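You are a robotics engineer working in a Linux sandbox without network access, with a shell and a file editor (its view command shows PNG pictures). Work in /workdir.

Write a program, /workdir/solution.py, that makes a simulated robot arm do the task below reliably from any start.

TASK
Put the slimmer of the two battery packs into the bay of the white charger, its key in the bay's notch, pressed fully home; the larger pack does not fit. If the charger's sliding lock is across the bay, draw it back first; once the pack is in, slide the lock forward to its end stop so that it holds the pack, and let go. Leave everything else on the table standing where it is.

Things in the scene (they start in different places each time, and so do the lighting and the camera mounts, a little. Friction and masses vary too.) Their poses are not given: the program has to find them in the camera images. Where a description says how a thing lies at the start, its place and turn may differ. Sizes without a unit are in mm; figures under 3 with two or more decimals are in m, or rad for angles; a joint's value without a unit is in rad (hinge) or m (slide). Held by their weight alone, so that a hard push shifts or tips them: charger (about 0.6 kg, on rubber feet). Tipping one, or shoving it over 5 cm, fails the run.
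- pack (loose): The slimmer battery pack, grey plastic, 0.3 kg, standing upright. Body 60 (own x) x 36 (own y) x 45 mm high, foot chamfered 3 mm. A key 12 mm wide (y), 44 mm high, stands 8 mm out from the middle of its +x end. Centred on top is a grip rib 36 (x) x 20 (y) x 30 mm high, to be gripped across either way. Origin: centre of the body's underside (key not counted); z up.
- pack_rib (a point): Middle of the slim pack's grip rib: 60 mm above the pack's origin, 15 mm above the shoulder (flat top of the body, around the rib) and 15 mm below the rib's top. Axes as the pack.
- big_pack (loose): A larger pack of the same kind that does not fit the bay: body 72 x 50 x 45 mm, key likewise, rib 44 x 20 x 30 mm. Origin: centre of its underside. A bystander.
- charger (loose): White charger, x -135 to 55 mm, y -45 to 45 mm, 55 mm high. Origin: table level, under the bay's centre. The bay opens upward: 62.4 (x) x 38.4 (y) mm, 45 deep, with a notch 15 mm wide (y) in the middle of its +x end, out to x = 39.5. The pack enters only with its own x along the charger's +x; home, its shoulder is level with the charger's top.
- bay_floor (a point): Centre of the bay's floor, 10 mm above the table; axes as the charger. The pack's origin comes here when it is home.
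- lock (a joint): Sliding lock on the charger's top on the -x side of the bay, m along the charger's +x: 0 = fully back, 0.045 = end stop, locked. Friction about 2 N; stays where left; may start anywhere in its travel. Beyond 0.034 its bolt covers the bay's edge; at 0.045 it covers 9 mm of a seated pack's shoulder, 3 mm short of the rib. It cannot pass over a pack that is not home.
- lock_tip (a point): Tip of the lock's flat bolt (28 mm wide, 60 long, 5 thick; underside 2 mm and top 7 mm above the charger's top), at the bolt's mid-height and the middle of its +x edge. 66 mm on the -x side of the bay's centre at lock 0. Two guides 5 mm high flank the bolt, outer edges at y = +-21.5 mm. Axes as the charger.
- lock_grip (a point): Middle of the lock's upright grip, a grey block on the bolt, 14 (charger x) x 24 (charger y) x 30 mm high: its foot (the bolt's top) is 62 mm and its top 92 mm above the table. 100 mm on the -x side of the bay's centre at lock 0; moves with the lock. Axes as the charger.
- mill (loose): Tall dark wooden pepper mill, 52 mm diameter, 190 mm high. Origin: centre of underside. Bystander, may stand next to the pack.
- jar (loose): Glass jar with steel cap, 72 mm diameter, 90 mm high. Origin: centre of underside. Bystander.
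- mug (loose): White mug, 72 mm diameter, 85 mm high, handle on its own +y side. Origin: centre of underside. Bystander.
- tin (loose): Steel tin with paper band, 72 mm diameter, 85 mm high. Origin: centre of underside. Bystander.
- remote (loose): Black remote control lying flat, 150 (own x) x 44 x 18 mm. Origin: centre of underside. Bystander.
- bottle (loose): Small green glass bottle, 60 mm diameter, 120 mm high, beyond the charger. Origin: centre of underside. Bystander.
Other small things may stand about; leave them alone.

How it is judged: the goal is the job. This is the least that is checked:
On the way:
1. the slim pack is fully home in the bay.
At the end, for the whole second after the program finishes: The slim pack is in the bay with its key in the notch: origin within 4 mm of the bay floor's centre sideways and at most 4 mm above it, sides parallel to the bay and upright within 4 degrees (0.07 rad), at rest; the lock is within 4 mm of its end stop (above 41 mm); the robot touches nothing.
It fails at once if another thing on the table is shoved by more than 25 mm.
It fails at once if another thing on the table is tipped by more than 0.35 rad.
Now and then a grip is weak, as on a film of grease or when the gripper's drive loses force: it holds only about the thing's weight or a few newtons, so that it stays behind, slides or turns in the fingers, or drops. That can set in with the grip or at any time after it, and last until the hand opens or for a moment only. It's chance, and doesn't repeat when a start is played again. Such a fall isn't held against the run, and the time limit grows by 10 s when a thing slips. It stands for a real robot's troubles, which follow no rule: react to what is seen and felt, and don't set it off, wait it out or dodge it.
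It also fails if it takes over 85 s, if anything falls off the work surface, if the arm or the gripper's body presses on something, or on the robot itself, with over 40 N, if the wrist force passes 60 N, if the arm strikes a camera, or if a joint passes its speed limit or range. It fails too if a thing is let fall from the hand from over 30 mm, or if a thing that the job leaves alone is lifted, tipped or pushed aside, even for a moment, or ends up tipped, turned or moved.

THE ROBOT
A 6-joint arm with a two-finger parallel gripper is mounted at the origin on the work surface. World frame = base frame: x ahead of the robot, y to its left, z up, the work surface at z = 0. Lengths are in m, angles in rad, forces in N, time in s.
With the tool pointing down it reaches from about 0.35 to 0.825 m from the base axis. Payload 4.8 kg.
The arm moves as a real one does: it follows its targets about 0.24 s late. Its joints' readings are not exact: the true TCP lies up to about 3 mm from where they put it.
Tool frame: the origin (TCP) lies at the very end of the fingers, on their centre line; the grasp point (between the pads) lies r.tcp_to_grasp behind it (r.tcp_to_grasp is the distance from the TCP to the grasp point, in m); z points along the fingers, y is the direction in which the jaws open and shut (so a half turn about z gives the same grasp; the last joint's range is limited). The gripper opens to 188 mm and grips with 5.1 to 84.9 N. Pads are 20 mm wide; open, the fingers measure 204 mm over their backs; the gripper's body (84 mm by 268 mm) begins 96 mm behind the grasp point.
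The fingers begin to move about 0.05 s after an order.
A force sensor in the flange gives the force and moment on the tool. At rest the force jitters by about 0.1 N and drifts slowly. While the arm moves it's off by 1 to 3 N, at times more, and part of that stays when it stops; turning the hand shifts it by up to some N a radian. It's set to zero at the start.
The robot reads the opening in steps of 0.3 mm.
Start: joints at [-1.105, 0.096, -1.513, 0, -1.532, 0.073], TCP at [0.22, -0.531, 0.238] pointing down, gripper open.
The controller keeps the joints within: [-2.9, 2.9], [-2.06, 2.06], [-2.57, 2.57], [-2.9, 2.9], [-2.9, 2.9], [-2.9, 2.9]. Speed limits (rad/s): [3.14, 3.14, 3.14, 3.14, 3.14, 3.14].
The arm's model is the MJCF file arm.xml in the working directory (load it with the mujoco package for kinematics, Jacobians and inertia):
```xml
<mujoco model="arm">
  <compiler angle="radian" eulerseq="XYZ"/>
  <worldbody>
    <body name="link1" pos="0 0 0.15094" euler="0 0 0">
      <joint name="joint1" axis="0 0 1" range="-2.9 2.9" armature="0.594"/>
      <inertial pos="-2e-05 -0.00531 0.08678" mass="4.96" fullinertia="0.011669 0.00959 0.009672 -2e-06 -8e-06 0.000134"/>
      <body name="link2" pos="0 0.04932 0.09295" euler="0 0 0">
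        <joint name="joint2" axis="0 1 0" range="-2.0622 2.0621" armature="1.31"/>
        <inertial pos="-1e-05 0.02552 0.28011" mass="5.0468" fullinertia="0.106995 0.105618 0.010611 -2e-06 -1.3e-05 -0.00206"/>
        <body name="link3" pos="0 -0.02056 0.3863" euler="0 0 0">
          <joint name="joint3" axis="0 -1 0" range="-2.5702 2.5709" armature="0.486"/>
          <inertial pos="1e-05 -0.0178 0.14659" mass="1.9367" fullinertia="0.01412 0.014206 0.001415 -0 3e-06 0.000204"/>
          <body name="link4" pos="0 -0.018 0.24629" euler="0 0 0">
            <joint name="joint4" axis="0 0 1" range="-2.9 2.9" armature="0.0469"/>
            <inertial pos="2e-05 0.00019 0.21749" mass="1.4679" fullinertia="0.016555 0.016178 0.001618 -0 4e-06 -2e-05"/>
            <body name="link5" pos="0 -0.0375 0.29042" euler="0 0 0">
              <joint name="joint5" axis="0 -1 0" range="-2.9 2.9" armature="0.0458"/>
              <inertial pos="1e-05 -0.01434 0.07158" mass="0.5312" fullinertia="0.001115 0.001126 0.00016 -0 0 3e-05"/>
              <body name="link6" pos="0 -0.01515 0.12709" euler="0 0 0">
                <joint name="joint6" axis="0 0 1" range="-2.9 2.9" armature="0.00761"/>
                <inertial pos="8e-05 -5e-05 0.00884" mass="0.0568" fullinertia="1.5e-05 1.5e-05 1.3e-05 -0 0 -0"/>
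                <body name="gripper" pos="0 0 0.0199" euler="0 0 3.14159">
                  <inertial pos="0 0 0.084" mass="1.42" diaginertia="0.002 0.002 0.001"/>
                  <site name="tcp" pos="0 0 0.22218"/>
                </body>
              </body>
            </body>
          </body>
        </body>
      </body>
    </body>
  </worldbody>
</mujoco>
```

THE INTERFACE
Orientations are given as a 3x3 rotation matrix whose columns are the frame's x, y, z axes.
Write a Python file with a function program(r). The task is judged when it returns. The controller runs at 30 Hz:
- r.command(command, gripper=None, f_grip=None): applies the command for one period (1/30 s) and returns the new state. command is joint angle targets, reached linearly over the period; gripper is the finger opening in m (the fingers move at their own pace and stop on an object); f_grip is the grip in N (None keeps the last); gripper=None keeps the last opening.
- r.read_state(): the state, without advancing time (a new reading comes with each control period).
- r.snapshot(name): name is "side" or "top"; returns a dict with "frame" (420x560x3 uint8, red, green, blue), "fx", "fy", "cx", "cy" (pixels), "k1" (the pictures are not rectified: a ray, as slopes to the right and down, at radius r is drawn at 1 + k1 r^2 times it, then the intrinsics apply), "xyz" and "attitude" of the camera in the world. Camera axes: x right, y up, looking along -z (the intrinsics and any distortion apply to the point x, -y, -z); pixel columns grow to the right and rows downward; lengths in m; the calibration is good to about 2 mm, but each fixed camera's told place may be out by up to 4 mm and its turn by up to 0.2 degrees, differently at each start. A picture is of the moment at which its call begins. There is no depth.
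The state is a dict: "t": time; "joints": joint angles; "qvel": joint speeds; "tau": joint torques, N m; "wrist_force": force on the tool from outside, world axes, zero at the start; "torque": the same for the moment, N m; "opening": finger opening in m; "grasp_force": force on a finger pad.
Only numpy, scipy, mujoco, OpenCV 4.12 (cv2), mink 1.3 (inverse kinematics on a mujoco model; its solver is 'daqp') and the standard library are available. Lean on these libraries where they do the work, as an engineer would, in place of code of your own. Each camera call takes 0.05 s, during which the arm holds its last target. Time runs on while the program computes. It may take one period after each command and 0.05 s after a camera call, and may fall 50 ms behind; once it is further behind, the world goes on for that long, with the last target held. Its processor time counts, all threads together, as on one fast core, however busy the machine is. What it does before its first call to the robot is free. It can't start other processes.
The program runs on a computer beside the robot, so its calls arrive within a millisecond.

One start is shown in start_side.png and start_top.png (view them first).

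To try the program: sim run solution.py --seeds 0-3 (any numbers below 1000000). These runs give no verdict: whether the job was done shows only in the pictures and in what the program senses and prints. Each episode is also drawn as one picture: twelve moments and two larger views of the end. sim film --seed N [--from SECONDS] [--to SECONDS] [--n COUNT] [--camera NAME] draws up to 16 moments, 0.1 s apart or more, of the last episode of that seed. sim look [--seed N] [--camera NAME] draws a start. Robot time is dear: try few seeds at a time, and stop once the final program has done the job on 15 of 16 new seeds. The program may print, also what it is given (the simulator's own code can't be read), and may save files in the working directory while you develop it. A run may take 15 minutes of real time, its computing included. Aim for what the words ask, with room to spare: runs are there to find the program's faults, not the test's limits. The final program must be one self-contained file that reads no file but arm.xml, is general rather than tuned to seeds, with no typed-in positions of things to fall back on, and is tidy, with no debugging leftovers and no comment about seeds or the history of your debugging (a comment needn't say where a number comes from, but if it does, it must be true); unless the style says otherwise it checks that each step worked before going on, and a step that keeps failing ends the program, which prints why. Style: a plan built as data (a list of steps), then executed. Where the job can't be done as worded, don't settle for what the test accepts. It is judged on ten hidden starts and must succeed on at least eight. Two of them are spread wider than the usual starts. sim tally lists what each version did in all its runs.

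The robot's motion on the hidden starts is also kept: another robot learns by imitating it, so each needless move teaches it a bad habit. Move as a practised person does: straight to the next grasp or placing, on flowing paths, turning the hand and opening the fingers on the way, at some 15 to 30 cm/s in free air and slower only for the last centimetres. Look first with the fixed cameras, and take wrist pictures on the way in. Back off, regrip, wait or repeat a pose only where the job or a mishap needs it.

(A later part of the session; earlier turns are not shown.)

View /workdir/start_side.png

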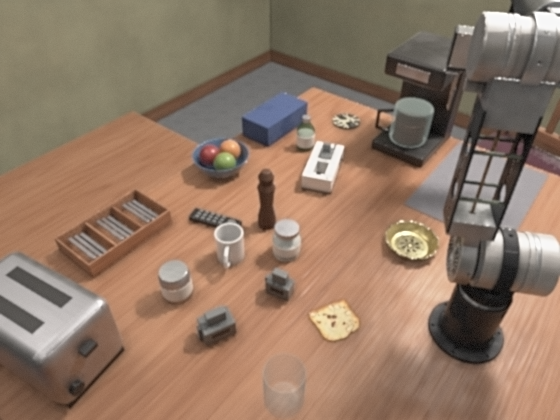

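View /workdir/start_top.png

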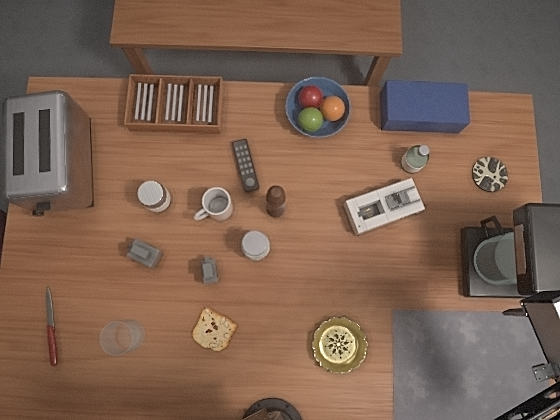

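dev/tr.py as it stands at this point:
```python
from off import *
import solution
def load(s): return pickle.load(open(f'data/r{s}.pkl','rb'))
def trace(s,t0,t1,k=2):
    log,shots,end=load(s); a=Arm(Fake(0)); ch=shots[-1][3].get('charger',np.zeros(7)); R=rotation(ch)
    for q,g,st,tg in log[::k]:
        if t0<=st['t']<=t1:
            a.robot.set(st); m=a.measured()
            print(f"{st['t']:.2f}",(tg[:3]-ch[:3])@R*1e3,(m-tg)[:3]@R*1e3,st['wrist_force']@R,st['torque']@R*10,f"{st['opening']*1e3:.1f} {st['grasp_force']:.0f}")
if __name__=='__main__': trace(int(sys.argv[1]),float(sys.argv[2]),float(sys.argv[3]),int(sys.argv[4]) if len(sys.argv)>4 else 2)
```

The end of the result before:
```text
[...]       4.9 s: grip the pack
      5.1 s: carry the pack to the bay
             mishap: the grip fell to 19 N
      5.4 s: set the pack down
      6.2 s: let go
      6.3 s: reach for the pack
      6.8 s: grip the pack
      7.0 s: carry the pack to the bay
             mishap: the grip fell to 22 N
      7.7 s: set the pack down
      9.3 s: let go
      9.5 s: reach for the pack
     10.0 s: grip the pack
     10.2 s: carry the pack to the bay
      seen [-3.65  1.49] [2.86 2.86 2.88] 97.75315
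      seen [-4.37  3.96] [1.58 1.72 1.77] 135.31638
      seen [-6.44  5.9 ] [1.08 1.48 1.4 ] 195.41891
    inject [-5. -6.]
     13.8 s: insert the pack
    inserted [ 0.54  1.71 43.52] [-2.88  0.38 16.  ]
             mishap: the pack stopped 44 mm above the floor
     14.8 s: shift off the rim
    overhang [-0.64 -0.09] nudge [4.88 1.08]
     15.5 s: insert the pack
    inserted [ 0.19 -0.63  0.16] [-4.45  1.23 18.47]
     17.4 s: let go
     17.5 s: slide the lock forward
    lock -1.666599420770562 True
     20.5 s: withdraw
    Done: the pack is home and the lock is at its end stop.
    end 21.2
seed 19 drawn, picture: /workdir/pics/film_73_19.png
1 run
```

```bash
cd /workdir && export OMP_NUM_THREADS=1 && python dev/tr.py 16 10.2 17 3; sim film --seed 16 --from 10.5 --to 17.5 --n 12 --camera side
```

```text
10.20 [ -8.8  -4.6 129.6] [-2.5 -0.1  8.4] [-0.4  2.  -2.1] [ 0.9 -6.4  0.4] 19.8 45
10.30 [ -6.4  -3.2 128.9] [-5.1 -1.2  4. ] [-1.   2.2 -1.8] [ 1.4 -6.6  0.2] 19.8 45
10.40 [ -2.1  -0.5 127.4] [-8.2 -3.2  3.4] [-1.9  2.5 -0.9] [ 1.1 -4.   0.2] 19.8 45
10.50 [ -0.2   0.7 125.9] [-4.4 -1.3  0. ] [-0.6  3.  -1.7] [ 2.2 -7.  -0.1] 19.8 45
10.60 [  0.7   1.3 123.4] [-0.4 -0.6  0.4] [-0.8  2.3 -1.4] [ 1.7 -6.4  0.2] 19.8 45
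10.70 [  1.1   1.5 118.6] [ 3.1 -0.9  4. ] [ 0.1  1.5 -0.6] [ 1.3 -7.   0.4] 19.8 45
10.80 [  1.3   1.6 114.7] [ 2.1 -0.4  4.7] [-0.3  3.  -1. ] [ 2.  -6.2 -0.1] 19.8 45
10.90 [  1.3   1.7 112.4] [ 1.2 -0.2  4.3] [-0.2  2.9 -0.3] [ 1.8 -6.3  0.1] 19.8 45
11.00 [  1.4   1.7 110.6] [ 1.1 -0.5  4.5] [ 0.1  2.4 -1.4] [ 1.6 -6.8  0.1] 19.8 45
11.10 [  1.4   1.7 108.7] [ 0.9 -0.8  5.1] [-0.9  1.9 -1.2] [ 1.  -6.3  0.3] 19.8 45
11.20 [  1.4   1.7 106.7] [ 0.9 -0.4  4.2] [ 0.4  2.1 -1.1] [ 1.4 -6.7  0. ] 19.8 45
11.30 [  1.4   1.7 104.7] [ 0.5 -0.5  4.3] [-0.1  2.7  2.9] [ 3.3 -5.4 -0.6] 19.8 45
11.40 [  1.4   1.7 103.1] [ 0.  -0.8  5.5] [0.4 1.8 8.2] [ 3.7 -3.2 -0.5] 19.8 45
11.50 [  1.4   1.7 102.7] [-0.1 -0.5  5.8] [ 0.3  2.8 12.4] [ 1.9 -0.6 -0.1] 19.8 45
11.60 [  1.4   1.7 103. ] [ 0.  -0.4  5.4] [-0.   3.3 13.5] [ 2.3  0.4 -0.2] 19.8 45
11.70 [  1.4   1.5 106.1] [-0.  -0.2  2.3] [-0.1  2.7 13.3] [ 2.1  0.3 -0.1] 19.8 45
11.80 [  1.4   1.3 110.5] [ 0.   0.  -2.1] [ 0.4  2.4 12.4] [ 1.4 -1.3  0. ] 19.8 45
11.90 [  1.4   1.2 113.1] [ 0.2  0.1 -4.5] [ 0.7  2.3 10.6] [ 1.7 -1.7 -0.1] 19.8 45
12.00 [  1.4   1.2 113.3] [ 0.4  0.2 -4.5] [1.  2.5 6.6] [ 0.5 -5.  -0. ] 19.8 45
12.10 [  1.4   1.2 113.3] [ 0.4  0.2 -4.5] [1.  1.5 5.3] [-1.6 -6.5  0.7] 19.8 45
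12.20 [  0.3   0.8 113.1] [ 1.2  1.2 -4.1] [0.  1.8 3.1] [-0.9 -4.8  0.3] 19.8 45
12.30 [ -1.6   0.3 112.5] [ 3.   2.  -3.3] [ 1.   2.3 -0.6] [ 1.3 -7.6  0.2] 19.8 45
12.40 [ -2.5  -0.  112. ] [ 1.9  1.8 -2.1] [-0.8  2.6 -0.8] [ 1.4 -6.6  0. ] 19.8 45
12.50 [ -2.9  -0.1 111.4] [ 0.9  1.3 -0.7] [-0.6  2.2 -1.1] [ 1.3 -6.4  0.1] 19.8 45
12.60 [ -3.1  -0.2 110.6] [0.4 1.2 0.4] [-0.3  2.6 -1.7] [ 1.3 -6.5  0. ] 19.8 45
12.70 [ -3.1  -0.2 108.6] [-0.   1.   2.3] [-0.2  2.2 -2.1] [ 1.7 -6.5 -0.1] 19.8 45
12.80 [ -3.1  -0.2 106.6] [ 0.1 -0.3  4.2] [-0.4  1.9 -1.9] [ 1.2 -6.4  0.2] 19.8 45
12.90 [ -3.1  -0.2 104.6] [ 0.3 -1.6  6.1] [ 0.3  2.7 -1.5] [ 1.5 -6.6  0.1] 19.8 45
13.00 [ -3.1  -0.2 102.6] [ 0.5 -2.8  7.5] [-0.4  2.  -0.5] [ 0.8 -6.1  0.3] 19.8 45
13.10 [-3.1 -0.2 98.6] [ 0.1 -2.7  9.7] [-0.4  3.1  7.3] [ 2.5 -3.  -0.1] 19.8 45
13.20 [-3.1 -0.2 95.8] [-1.2 -1.9 11.6] [-0.6  1.5 17.9] [1.2 3.1 0.1] 19.8 45
13.30 [-3.1 -0.2 95.5] [-3.6 -2.  10.5] [-1.   2.7 16.5] [ 3.3  3.7 -0.6] 19.8 45
13.40 [-3.2 -0.2 95.8] [-4.9 -1.9  9.4] [-0.4  2.6 17.1] [ 2.6  2.7 -0.3] 19.8 45
13.50 [-3.9 -0.6 99.2] [-5.2 -1.3  5.4] [-0.6  1.2 16.2] [0.5 2.5 0.4] 19.8 45
13.60 [ -5.5  -1.4 106. ] [-4.2 -0.4 -1.7] [-0.9  1.1 15.6] [0.7 3.3 0.3] 19.8 45
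13.70 [ -6.8  -2.  111.7] [-2.8 -0.  -7.2] [-0.2  2.3  9.9] [ 2.  -1.8 -0.1] 19.8 45
13.80 [ -7.2  -2.2 113.2] [-2.5  1.7 -8.1] [-0.4  1.5 -1.6] [-3.  -6.9  1.4] 19.8 45
13.90 [ -7.2  -2.2 113.3] [-2.7  1.8 -6. ] [-0.7  0.5 -1.1] [-2.2 -6.9  1.3] 19.8 45
14.00 [ -7.2  -2.2 113.3] [-3.4  2.4 -3.9] [-1.   2.4 -1.9] [ 1.5 -6.1  0.1] 19.8 45
14.10 [ -7.5  -1.8 112.9] [-2.8  1.3 -2. ] [-1.   1.9 -1.7] [ 1.2 -5.9  0.2] 19.8 45
14.20 [ -7.8  -1.6 111.6] [-1.8  0.2  0.5] [ 0.1  2.  -1.7] [ 1.5 -6.6  0.2] 19.8 45
14.30 [ -8.   -1.4 109.8] [-1.  -0.1  2.4] [-0.8  2.3 -1.9] [ 1.2 -6.1  0.2] 19.8 45
14.40 [ -8.   -1.4 107.8] [0.1 0.2 3.8] [-0.2  2.4 -1.9] [ 1.4 -6.5  0.1] 19.8 45
14.50 [ -8.   -1.4 105.8] [ 0.7 -0.9  5.5] [ 0.3  2.8 -2.1] [ 1.7 -6.5  0.1] 19.8 45
14.60 [ -8.   -1.4 103.8] [ 1.  -2.4  7.4] [-0.8  2.5 -1.7] [ 1.6 -6.3  0.2] 19.8 45
14.70 [ -8.   -1.4 100.8] [ 1.1 -2.5  8.3] [-0.5  2.1 -1.1] [ 1.4 -6.2  0.2] 19.8 45
14.80 [-8.  -1.4 95.1] [ 0.8 -1.3  9.7] [-0.9  2.2  4.5] [ 2.1 -0.8 -0.2] 19.8 45
14.90 [-8.  -1.4 92.9] [-0.3 -1.3 11. ] [-0.   3.3 18.2] [ 3.5  3.5 -0.8] 19.8 45
15.00 [-8.  -1.4 94. ] [-3.1 -1.4  8. ] [-1.6  2.6 15. ] [ 3.3  3.8 -0.7] 19.8 45
15.10 [-8.1 -1.5 95. ] [-3.1 -1.3  7. ] [-1.   2.9 15.7] [ 3.6  3.5 -0.8] 19.8 45
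15.20 [ -9.   -1.8 100. ] [-2.3 -1.   2. ] [-0.9  2.9 15.9] [ 3.6  3.6 -0.7] 19.8 45
15.30 [-10.2  -2.4 107.6] [-1.  -0.3 -5.5] [-1.1  1.4 14. ] [0.  3.7 0.1] 19.8 45
15.40 [-11.   -2.7 112.4] [ 0.7  0.2 -9.6] [-2.9  1.3  2.5] [-1.6 -0.1  0.7] 19.8 45
15.50 [-11.1  -2.8 113.3] [ 1.6  2.1 -8.9] [-0.7  1.6 -2. ] [ 0.  -7.2  0.6] 19.8 45
15.60 [-11.1  -2.8 113.3] [ 1.4  1.7 -5.2] [-0.3  2.  -1.3] [ 1.1 -6.1  0.2] 19.8 45
15.70 [-11.1  -2.8 113.3] [ 1.5  1.1 -3.3] [-0.6  2.1 -1.4] [ 1.4 -6.3  0.1] 19.8 45
15.80 [-12.   -3.  112.7] [ 2.4  0.9 -1.5] [ 0.2  2.5 -1.8] [ 1.7 -6.6 -0.1] 19.8 45
15.90 [-12.4  -3.1 112.2] [ 2.1 -0.1  0.4] [ 0.   1.9 -1.1] [ 1.5 -6.5  0.2] 19.8 45
16.00 [-12.6  -3.1 111.6] [ 1.3 -0.4  1.3] [-1.1  2.  -1.6] [ 1.4 -6.   0.2] 19.8 45
16.10 [-12.7  -3.2 109.9] [ 0.6 -0.2  2.9] [-0.6  1.8 -1.2] [ 1.4 -6.2  0.2] 19.8 45
16.20 [-12.7  -3.2 107.9] [0.1 0.1 4.6] [-0.1  2.2 -1.3] [ 1.5 -6.4  0. ] 19.8 45
16.30 [-12.7  -3.2 105.9] [ 0.  -1.   6.5] [-0.1  2.2 -1.9] [ 1.4 -6.4  0.1] 19.8 45
16.40 [-12.7  -3.2 103.9] [ 0.1 -2.2  7.1] [ 0.5  2.2 -0.9] [ 1.7 -6.5  0.1] 19.8 45
16.50 [-12.7  -3.2 100.9] [-0.2 -0.9  7.8] [0.3 2.7 2.1] [ 3.5 -3.9 -0.6] 19.8 45
16.60 [-12.7  -3.2  95.3] [-0.1  0.2  8.3] [-0.6  3.4 -0.6] [ 3.  -5.9 -0.3] 19.8 45
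16.70 [-12.7  -3.2  90.9] [-0.9  0.1 10.4] [-0.5  4.7 16.1] [ 8.7  1.6 -2.1] 19.8 45
16.80 [-12.7  -3.1  91.3] [-4.5  0.   6.9] [-2.4  3.9 15.4] [ 6.9  4.9 -0.9] 19.8 45
16.90 [-12.8  -3.1  91.9] [-5.7  0.1  5.4] [-2.9  4.4 14. ] [ 7.2  6.  -1.1] 19.8 45
17.00 [-13.7  -3.1  95.3] [-4.9  0.1  1.9] [-2.6  4.2 14. ] [ 6.5  5.1 -1. ] 19.8 45
picture: /workdir/pics/part_1_16.png
```

View /workdir/pics/part_1_16.png

```bash
cd /workdir && export OMP_NUM_THREADS=1 && python - <<'E'
import sys; sys.path.insert(0,'dev')
from tr import *
log,shots,end=load(16)
for n,st,d,v in shots[2:]:
    print(n,round(st['t'],1),v['charger'][:4]*[1e3,1e3,1e3,57.3],v['charger_seen'][:4]*[1e3,1e3,1e3,57.3],v.get('held',np.zeros(7))[:6]*[1e3,1e3,1e3,57.3,57.3,57.3])
E
```

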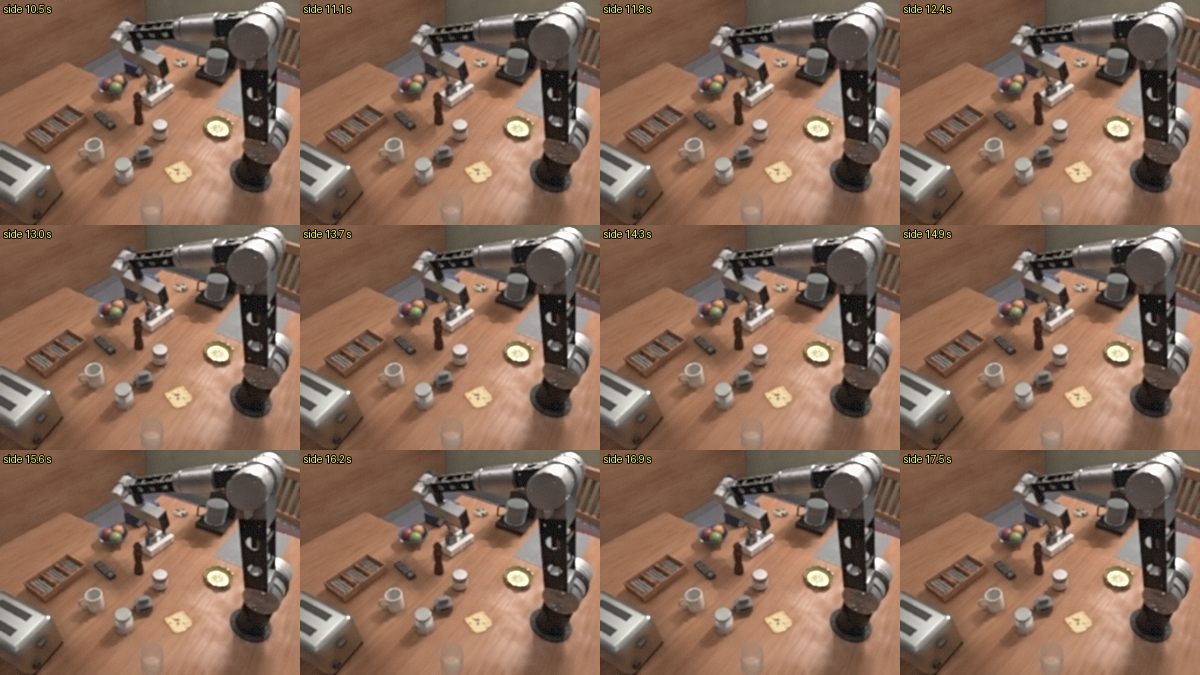

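```text
side 8.8 [ 618.1 -162.5    0.    82.8] [ 623.3 -163.7    0.    82.9] [-21.    0.  -50.1 179.5 -20.    0.1]
side 9.4 [ 613.3 -160.7    0.    82.8] [ 623.3 -163.7    0.    82.9] [-21.8   0.  -49.8 179.5 -20.    0.1]
side 10.0 [ 613.6 -159.9    0.    82.8] [ 623.3 -163.7    0.    82.9] [-21.4   0.  -50.  179.5 -20.    0.1]
top 22.8 [ 613.  -152.4    0.    82.8] [ 622.6 -164.1    0.    83. ] [0. 0. 0. 0. 0. 0.]
side 22.8 [ 613.  -152.4    0.    82.8] [ 622.6 -164.1    0.    83. ] [0. 0. 0. 0. 0. 0.]
side 27.1 [ 613.  -152.4    0.    82.8] [ 622.6 -164.1    0.    83. ] [  1.8   0.  -50.9 179.9   0.1  -0.1]
side 27.6 [ 614.4 -155.9    0.    82.8] [ 622.6 -164.1    0.    83. ] [ -0.7   0.  -50.9 179.9   0.1  -0.1]
```

```bash
cd /workdir && export OMP_NUM_THREADS=1 && cat > dev/entry.py <<'E'
from tr import *
a=Arm(Fake(0))
for s in sys.argv[1:]:
    log,shots,end=load(s)
    z=[];f=[];o=[];e=[]
    for q,g,st,tg in log:
        a.robot.set(st); m=a.measured(); z.append(m[2]); f.append(st['wrist_force']); o.append(st['opening']); e.append(distance(m,tg,2))
    z,f,o,e=map(np.array,(z,f,o,e))
    i=np.flatnonzero((abs(o-.02)<.002)&(np.array([l[2]['grasp_force'] for l in log])>30))[-1]
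    h=z[i]; j=i
    while z[j]-h<.051: j-=1
    k=j
    while z[k]-h>.036: k+=1
    base=f[j-3:j+1].mean(0)
    print(s,'fz',np.round(f[j:k:2,2]-base[2]).astype(int),'lat max',np.linalg.norm(f[j:i,:2]-base[:2],axis=1).max().round(1),'track',(e[j:k].max()*1e3).round(1))
E
python dev/entry.py 1 2 3 4 5 7 8 9 10 13 16 17 18 19 36
```

```text
1 fz [ 0  0 -1  0  0  0  0  0  1  0 -1] lat max 1.2 track 0.3
Traceback (most recent call last):
  File "/workdir/dev/entry.py", line 9, in <module>
    i=np.flatnonzero((abs(o-.02)<.002)&(np.array([l[2]['grasp_force'] for l in log])>30))[-1]
      ~~~~~~~~~~~~~~~~~~~~~~~~~~~~~~~~~~~~~~~~~~~~~~~~~~~~~~~~~~~~~~~~~~~~~~~~~~~~~~~~~~~^^^^
IndexError: index -1 is out of bounds for axis 0 with size 0
```

```bash
cd /workdir && export OMP_NUM_THREADS=1 && sed -i 's/(abs(o-.02)<.002)/(o>.018)/' dev/entry.py; python dev/entry.py 1 2 3 4 5 7 8 9 10 13 16 17 18 19 36; python dev/tr.py 19 4.9 10.6 2
```

```text
1 fz [ 0  0 -1  0  0  0  0  0  1  0 -1] lat max 1.2 track 0.3
2 fz [0 0 1 1 1 0 0 1 1 1 2 1 1] lat max 14.9 track 0.6
3 fz [0 0 1 1 1 1 0 0 1 1 2] lat max 3.0 track 0.6
4 fz [ 0  0  0  1  1  0  1  0  2  6  9 -1  0  1] lat max 5.7 track 3.2
5 fz [0 0 1 1 1 1 1 0 1 0 0 0 1] lat max 6.2 track 2.2
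7 fz [0 1 1 0 0 0 0 0 1 2 0 1 1] lat max 3.2 track 1.6
8 fz [0 0 0 0 0 0 0 0] lat max 1.7 track 0.6
9 fz [ 0 -1  1  0  0  0  1  3  1  0  1] lat max 3.6 track 0.9
10 fz [ 0  0  0  1  0  0 -1  0  0  1  0  0 -1] lat max 7.3 track 2.1
13 fz [ 0  0  0  0  0  0 -1  0  0 -1  0  0  0] lat max 6.2 track 2.3
16 fz [-1 -1 -1 -1 -1 -1  2  2  1 -1  0] lat max 3.8 track 2.9
17 fz [ 0 -1  0  0  1  1  5 11 16 17 17 17 17 17 14 11 10  9  9  9  2 -1 -1  0  0  1  0  1  0  0  0  1  4  3  1] lat max 9.2 track 3.7
18 fz [ 0 -1  0  0  0  0  0  0 -1  0  3  6 10 13 15 15 15 16 14 13 10  8  7  8  7  7  7  5 -1 -1 -1 -1  1  2  3  4  7  2  0] lat max 4.4 track 3.1
19 fz [-1  0  0  0  0  3  8 12 16 17 17 17 17 16  5  0 -1 -1 -1  0  0  0 -1 -1  0  0 -1 -1  0  1  0  1] lat max 5.9 track 2.3
36 fz [0 0 1 0 0 0 2 5 2 0 1] lat max 4.5 track 2.9
4.94 [465.8 173.4  50. ] [1.4 0.8 2.4] [-1.9  0.4 -0.6] [ 0.1 -0.2  0. ] 46.1 0
5.01 [465.8 173.4  50. ] [1.2 0.8 1.4] [-1.5  0.9 -0.5] [ 0.1 -0.2 -0.1] 40.9 0
5.08 [465.8 173.4  50. ] [1.2 1.  1. ] [-0.8  2.7  0.4] [ 3.3 -1.4  0.1] 27.4 0
5.14 [465.8 173.4  50.4] [1.  0.9 0.4] [-1.2  1.4  0.6] [ 2.1 -0.7  0.1] 20.1 44
5.21 [465.8 173.4  52.7] [ 1.   0.7 -1.8] [-1.3  0.9  0.9] [-0.3 -0.  -0.1] 20.1 44
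5.28 [465.8 173.4  56.7] [ 1.   0.7 -5.8] [-1.2  0.9  1.1] [ 0.1 -0.3  0. ] 20.1 44
5.34 [465.8 173.4  60.8] [  0.3   1.1 -10. ] [-0.5  0.2 -0.3] [-1.3 -2.3  0. ] 19.8 11
5.41 [465.8 173.4  62.1] [ -2.4   2.3 -10.8] [-1.8  0.2 -2.3] [ 0.1 -0.3 -0. ] 19.8 10
5.47 [465.9 173.4  62.3] [-3.6  2.4 -8. ] [-1.4  0.8 -1.3] [ 0.9 -0.3  0. ] 19.8 10
5.54 [466.2 173.4  62.3] [-3.6  2.2 -5.2] [-1.4  2.5 -1.9] [ 1.1 -0.4 -0.1] 19.8 10
5.61 [466.4 173.4  62.3] [-3.4  1.8 -3.5] [-1.9  1.6 -2.1] [ 0.9 -0.3 -0.1] 19.8 10
5.67 [466.7 173.3  62.3] [-3.2  1.5 -2.5] [-2.3  1.6 -1.8] [ 1.  -0.3  0. ] 19.8 10
5.74 [466.8 173.3  61. ] [-2.9  1.3 -0.4] [-2.5  1.3 -2.2] [1.3 0.1 0.1] 19.8 10
5.81 [466.8 173.3  58.3] [-2.5  1.1  2.7] [-2.8  1.6 -1. ] [1.  0.2 0. ] 19.8 10
5.88 [466.8 173.3  55.6] [-1.6  0.6  5.3] [-2.8  2.5 -0.4] [1.2 1.7 0.1] 19.8 10
5.94 [466.8 173.3  53. ] [ 0.4 -0.3  8. ] [-2.9  2.1 -0.4] [ 0.8  0.9 -0.1] 19.8 10
6.01 [466.8 173.3  51. ] [ 2.2 -1.1  9.9] [-2.7  1.5  0.3] [1.4 1.1 0. ] 19.8 10
6.08 [466.8 173.3  51. ] [ 3.2 -1.4  7.9] [-0.9  2.   0.4] [ 1.7 -1.  -0.1] 19.8 10
6.14 [466.8 173.3  51. ] [ 2.2 -1.2  5.1] [-1.9  0.8 -0.5] [ 0.8 -0.3 -0. ] 19.8 10
6.21 [466.8 173.3  54.4] [ 1.7 -1.   0.2] [-1.6  0.8  0.6] [-0.1 -0.4  0. ] 19.8 10
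6.28 [466.8 173.3  54.4] [ 1.5 -0.9 -0.6] [-1.3  0.6 -1.1] [-0.3 -0.3 -0.1] 20.7 0
6.34 [466.8 173.3  54.4] [ 1.4 -0.9 -0.2] [-1.7  0.8  0.9] [-0.  -0.3 -0.1] 29.6 0
6.41 [466.8 173.3  54.4] [ 0.7 -0.5 -0.5] [-1.8  0.7 -0.7] [ 0.2 -0.1  0. ] 33.9 0
6.47 [466.8 173.3  54.3] [ 0.4 -0.4 -0.3] [-1.1  0.4  0.2] [ 0.1 -0.3  0. ] 42.4 0
6.54 [466.6 173.3  53.5] [ 0.2 -0.3  0.4] [-1.6  1.3 -0. ] [ 0.3  0.  -0.1] 45.1 0
6.61 [466.3 173.4  52.3] [ 0.5 -0.4  1.8] [-1.1  0.9  0.2] [-0.1 -0.3 -0.1] 45.8 0
6.67 [466.  173.4  51. ] [ 0.7 -0.3  2.8] [-1.2  0.6  0.1] [-0.1 -0.4 -0. ] 46.1 0
6.74 [465.8 173.4  50.1] [ 0.3 -0.   2.8] [-1.3  1.1 -0.3] [ 0.2 -0.2 -0.1] 46.1 0
6.81 [465.8 173.4  50. ] [0.1 0.  2. ] [-1.6  0.4 -0. ] [ 0.1 -0.1  0. ] 46.1 0
6.88 [465.8 173.4  50. ] [0.1 0.  1.1] [-0.8  1.5 -0.4] [ 0.1 -0.4 -0.1] 45.1 0
6.94 [465.8 173.4  50. ] [-0.   0.1  0.6] [-1.3  1.1 -0.4] [ 0.1 -0.2 -0.1] 34.5 0
7.01 [465.8 173.4  50. ] [ 0.  -0.1  0.4] [-1.8 -0.7  0.3] [-4.3  0.9 -0.1] 19.8 13
7.08 [465.8 173.4  50.4] [ 0.1 -0.1 -0.1] [-1.4  0.9 -0.2] [ 0.5 -0.4 -0. ] 19.8 45
7.14 [465.8 173.4  52.7] [ 0.1 -0.1 -2.3] [-1.4  0.9  0. ] [ 0.4 -0.2 -0.1] 19.8 45
7.21 [465.8 173.4  56.7] [ 0.1 -0.1 -6.3] [-1.1  1.   0.2] [ 0.6 -0.2 -0.1] 19.8 45
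7.28 [465.8 173.4  62.9] [  0.1  -0.  -12.6] [-1.1  0.9  0. ] [ 0.6 -0.7 -0. ] 19.8 45
7.34 [465.8 173.4  72. ] [ -1.    0.5 -20.9] [-1.3  1.3 -5.5] [-0.1 -0.8 -0. ] 19.8 45
7.41 [465.6 173.3  84.6] [ -4.    2.  -27.5] [-2.3  0.7 -4.2] [ 0.3 -0.1 -0.1] 19.8 45
7.47 [465.  173.1 101. ] [ -3.9   2.4 -32.8] [-2.   1.  -4.1] [ 0.6 -0.2 -0. ] 19.8 45
7.54 [463.6 172.5 119. ] [ -0.3   1.5 -36.4] [-1.9 -0.1 -3.1] [ 0.  -0.5  0.1] 19.8 45
7.61 [461.  171.5 136. ] [  4.1   1.1 -36.7] [-0.1 -1.5 -3.5] [-1.5 -1.8  0. ] 19.8 22
7.67 [459.7 171.  143. ] [  4.3   1.1 -26. ] [-1.4  2.4 -1.7] [ 1.4 -1.7  0.1] 19.8 45
7.74 [459.3 170.9 145.1] [  3.1  -0.  -13.2] [-1.6  0.6 -1. ] [-0.4 -0.  -0. ] 19.8 45
7.81 [459.4 170.9 144.5] [ 1.7 -0.6 -5. ] [-2.6  0.7 -1.2] [-0.4 -0.3  0.1] 19.8 45
7.88 [459.6 171.  142.7] [ 0.2 -0.5 -0.8] [-1.7  0.8 -2.1] [-0.  0. -0.] 19.8 45
7.94 [459.9 171.1 138.5] [-1.  -0.3  3.5] [-1.8  1.2 -3.5] [ 0.3 -0.1 -0. ] 19.8 45
8.01 [460.5 171.3 131.6] [-1.7 -0.5 10.4] [-1.8  1.3 -3.1] [ 0.1 -0.  -0. ] 19.8 45
8.07 [461.3 171.6 122.7] [-1.7 -1.1 18.6] [-2.   1.1 -0.9] [ 0.1 -0.1  0. ] 19.8 45
8.14 [462.2 172.  112.8] [-1.1 -2.1 22.9] [-1.3 -0.7  0.5] [-0.  -0.4  0. ] 19.8 45
8.21 [463.1 172.3 102.8] [-1.1 -2.8 22.9] [-1.   0.7 -2.3] [-0.  -0.5  0. ] 19.8 45
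8.28 [463.9 172.6  93. ] [-1.9 -3.  21.9] [-2.   1.5 -1.7] [ 0.1 -0.   0. ] 19.8 45
8.34 [464.7 172.9  84.1] [-2.2 -2.9 19.9] [-2.6  2.  -2.1] [-0.2  0.1 -0. ] 19.8 45
8.41 [465.3 173.2  77.1] [-2.1 -2.3 16.5] [-1.5  0.7 -1.7] [ 0.2 -0.3  0.1] 19.8 45
8.47 [465.7 173.3  72.8] [-1.7 -1.6 11.8] [-1.4  0.4 -2.8] [ 0.2 -0.2  0.1] 19.8 45
8.54 [465.9 173.4  71. ] [-1.3 -1.   6.7] [-1.7  0.9 -3.5] [ 0.2 -0.3 -0. ] 19.8 45
8.61 [465.9 173.4  70.4] [-0.9 -0.6  3.2] [-1.7  1.6 -3.2] [ 0.2 -0.2 -0.1] 19.8 45
8.68 [465.9 173.4  69. ] [-0.4 -0.3  2.6] [-1.7  1.1 -2.1] [ 0.2 -0.2 -0.1] 19.8 45
8.74 [465.9 173.4  66.4] [ 0.  -0.3  4.5] [-2.1  1.2 -1.6] [ 0.2  0.1 -0.1] 19.8 45
8.81 [465.9 173.4  63.7] [ 0.6 -0.4  5.5] [-1.8  0.9 -1.8] [-0.  -0.5 -0. ] 19.8 45
8.88 [465.9 173.4  61. ] [ 0.4 -0.2  5.4] [-1.6  1.6 -1.8] [ 0.2 -0.2 -0.1] 19.8 45
8.94 [465.9 173.4  58.4] [ 0.2 -0.1  5.3] [-1.5  1.2 -2.9] [ 0.2 -0.2  0. ] 19.8 45
9.01 [465.9 173.4  55.7] [ 0.2 -0.1  5.3] [-2.6  1.1 -2.3] [ 0.2 -0.1 -0. ] 19.8 45
9.07 [465.9 173.4  53. ] [ 0.1 -0.1  5.2] [-2.1  1.2 -2.6] [ 0.2 -0.2  0.1] 19.8 45
9.14 [465.9 173.4  50.4] [ 0.1 -0.   5.2] [-2.2  1.5 -2.4] [ 0.  -0.2  0. ] 19.8 45
9.21 [465.9 173.4  50.4] [ 0.3 -0.1  4.1] [-1.6  1.3  6.2] [ 0.5 -0.  -0.1] 19.8 45
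9.28 [465.9 173.4  50.4] [ 0.6 -0.2  3.9] [-3.1  2.1 11.1] [2.9 5.8 0. ] 19.8 45
9.34 [465.9 173.4  53.5] [ 0.6 -0.2  0.8] [-3.4  2.3 11.9] [3.8 6.9 0. ] 19.8 45
9.41 [465.9 173.4  53.5] [ 1.  -0.3  0.5] [-1.1  0.7  2.3] [-0.1 -0.4 -0.1] 20.7 0
9.47 [465.9 173.4  53.5] [ 2.3 -0.7 -1.1] [-1.2  0.6 -2.4] [-0.1 -0.5  0. ] 29.6 0
9.54 [465.9 173.4  53.5] [ 2.9 -1.  -0.4] [-0.8  0.6  0.4] [-0.4 -0.9  0.1] 33.9 0
9.61 [465.9 173.4  53.4] [ 1.1 -0.2 -0.7] [-1.2  1.2 -0.4] [ 0.3  0.1 -0.1] 42.4 0
9.68 [465.9 173.4  53. ] [-0.3  0.4 -0.2] [-0.5  0.9 -0. ] [ 0.1 -0.3  0. ] 45.1 0
9.74 [465.9 173.4  52.2] [-0.8  0.6  0.7] [-1.5  1.   0.1] [ 0.1 -0.1 -0.1] 45.8 0
9.81 [465.9 173.4  51.2] [-0.5  0.5  1.5] [-1.6  1.2 -0.3] [ 0.1 -0.5 -0.1] 46.1 0
9.88 [465.8 173.4  50.3] [-0.5  0.5  2.3] [-1.5  1.   0.8] [ 0.1  0.  -0. ] 46.1 0
9.94 [465.8 173.4  50. ] [-0.2  0.4  2. ] [-1.7  0.3 -0.4] [-0.  -0.3  0.1] 46.1 0
10.01 [465.8 173.4  50. ] [-0.2  0.4  1. ] [-1.5  0.8 -1. ] [ 0.2 -0.3  0.1] 46.1 0
10.07 [465.8 173.4  50. ] [-0.2  0.4  0.5] [-1.3  0.4 -0.7] [ 0.1 -0.3  0.1] 40.9 0
10.14 [465.8 173.4  50. ] [-0.1  0.3  0.4] [-1.6  0.8 -0.4] [ 0.1 -0.3  0.1] 27.4 0
10.21 [465.8 173.4  50.4] [ 0.   0.2 -0.2] [-1.8  0.6  0.1] [ 0.5 -0.1  0. ] 19.8 44
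10.28 [465.8 173.4  52.7] [ 0.   0.2 -2.4] [-1.9  0.9 -0.1] [ 0.7 -0.3  0. ] 19.8 44
10.34 [465.8 173.4  56.7] [ 0.   0.2 -6.4] [-1.8  0.8  0.2] [ 0.5 -0.1 -0.1] 19.8 44
10.41 [465.8 173.4  62.9] [  0.    0.2 -12.6] [-1.8  0.6 -0.2] [ 0.2 -0.5  0. ] 19.8 44
10.47 [465.8 173.4  72. ] [ -1.4   1.  -20.9] [-1.5  1.2 -5.2] [ 0.1 -0.6  0. ] 19.8 44
10.54 [465.6 173.3  84.6] [ -4.4   2.4 -27.5] [-2.1  1.3 -5.2] [ 0.1 -0.   0.1] 19.8 44
```

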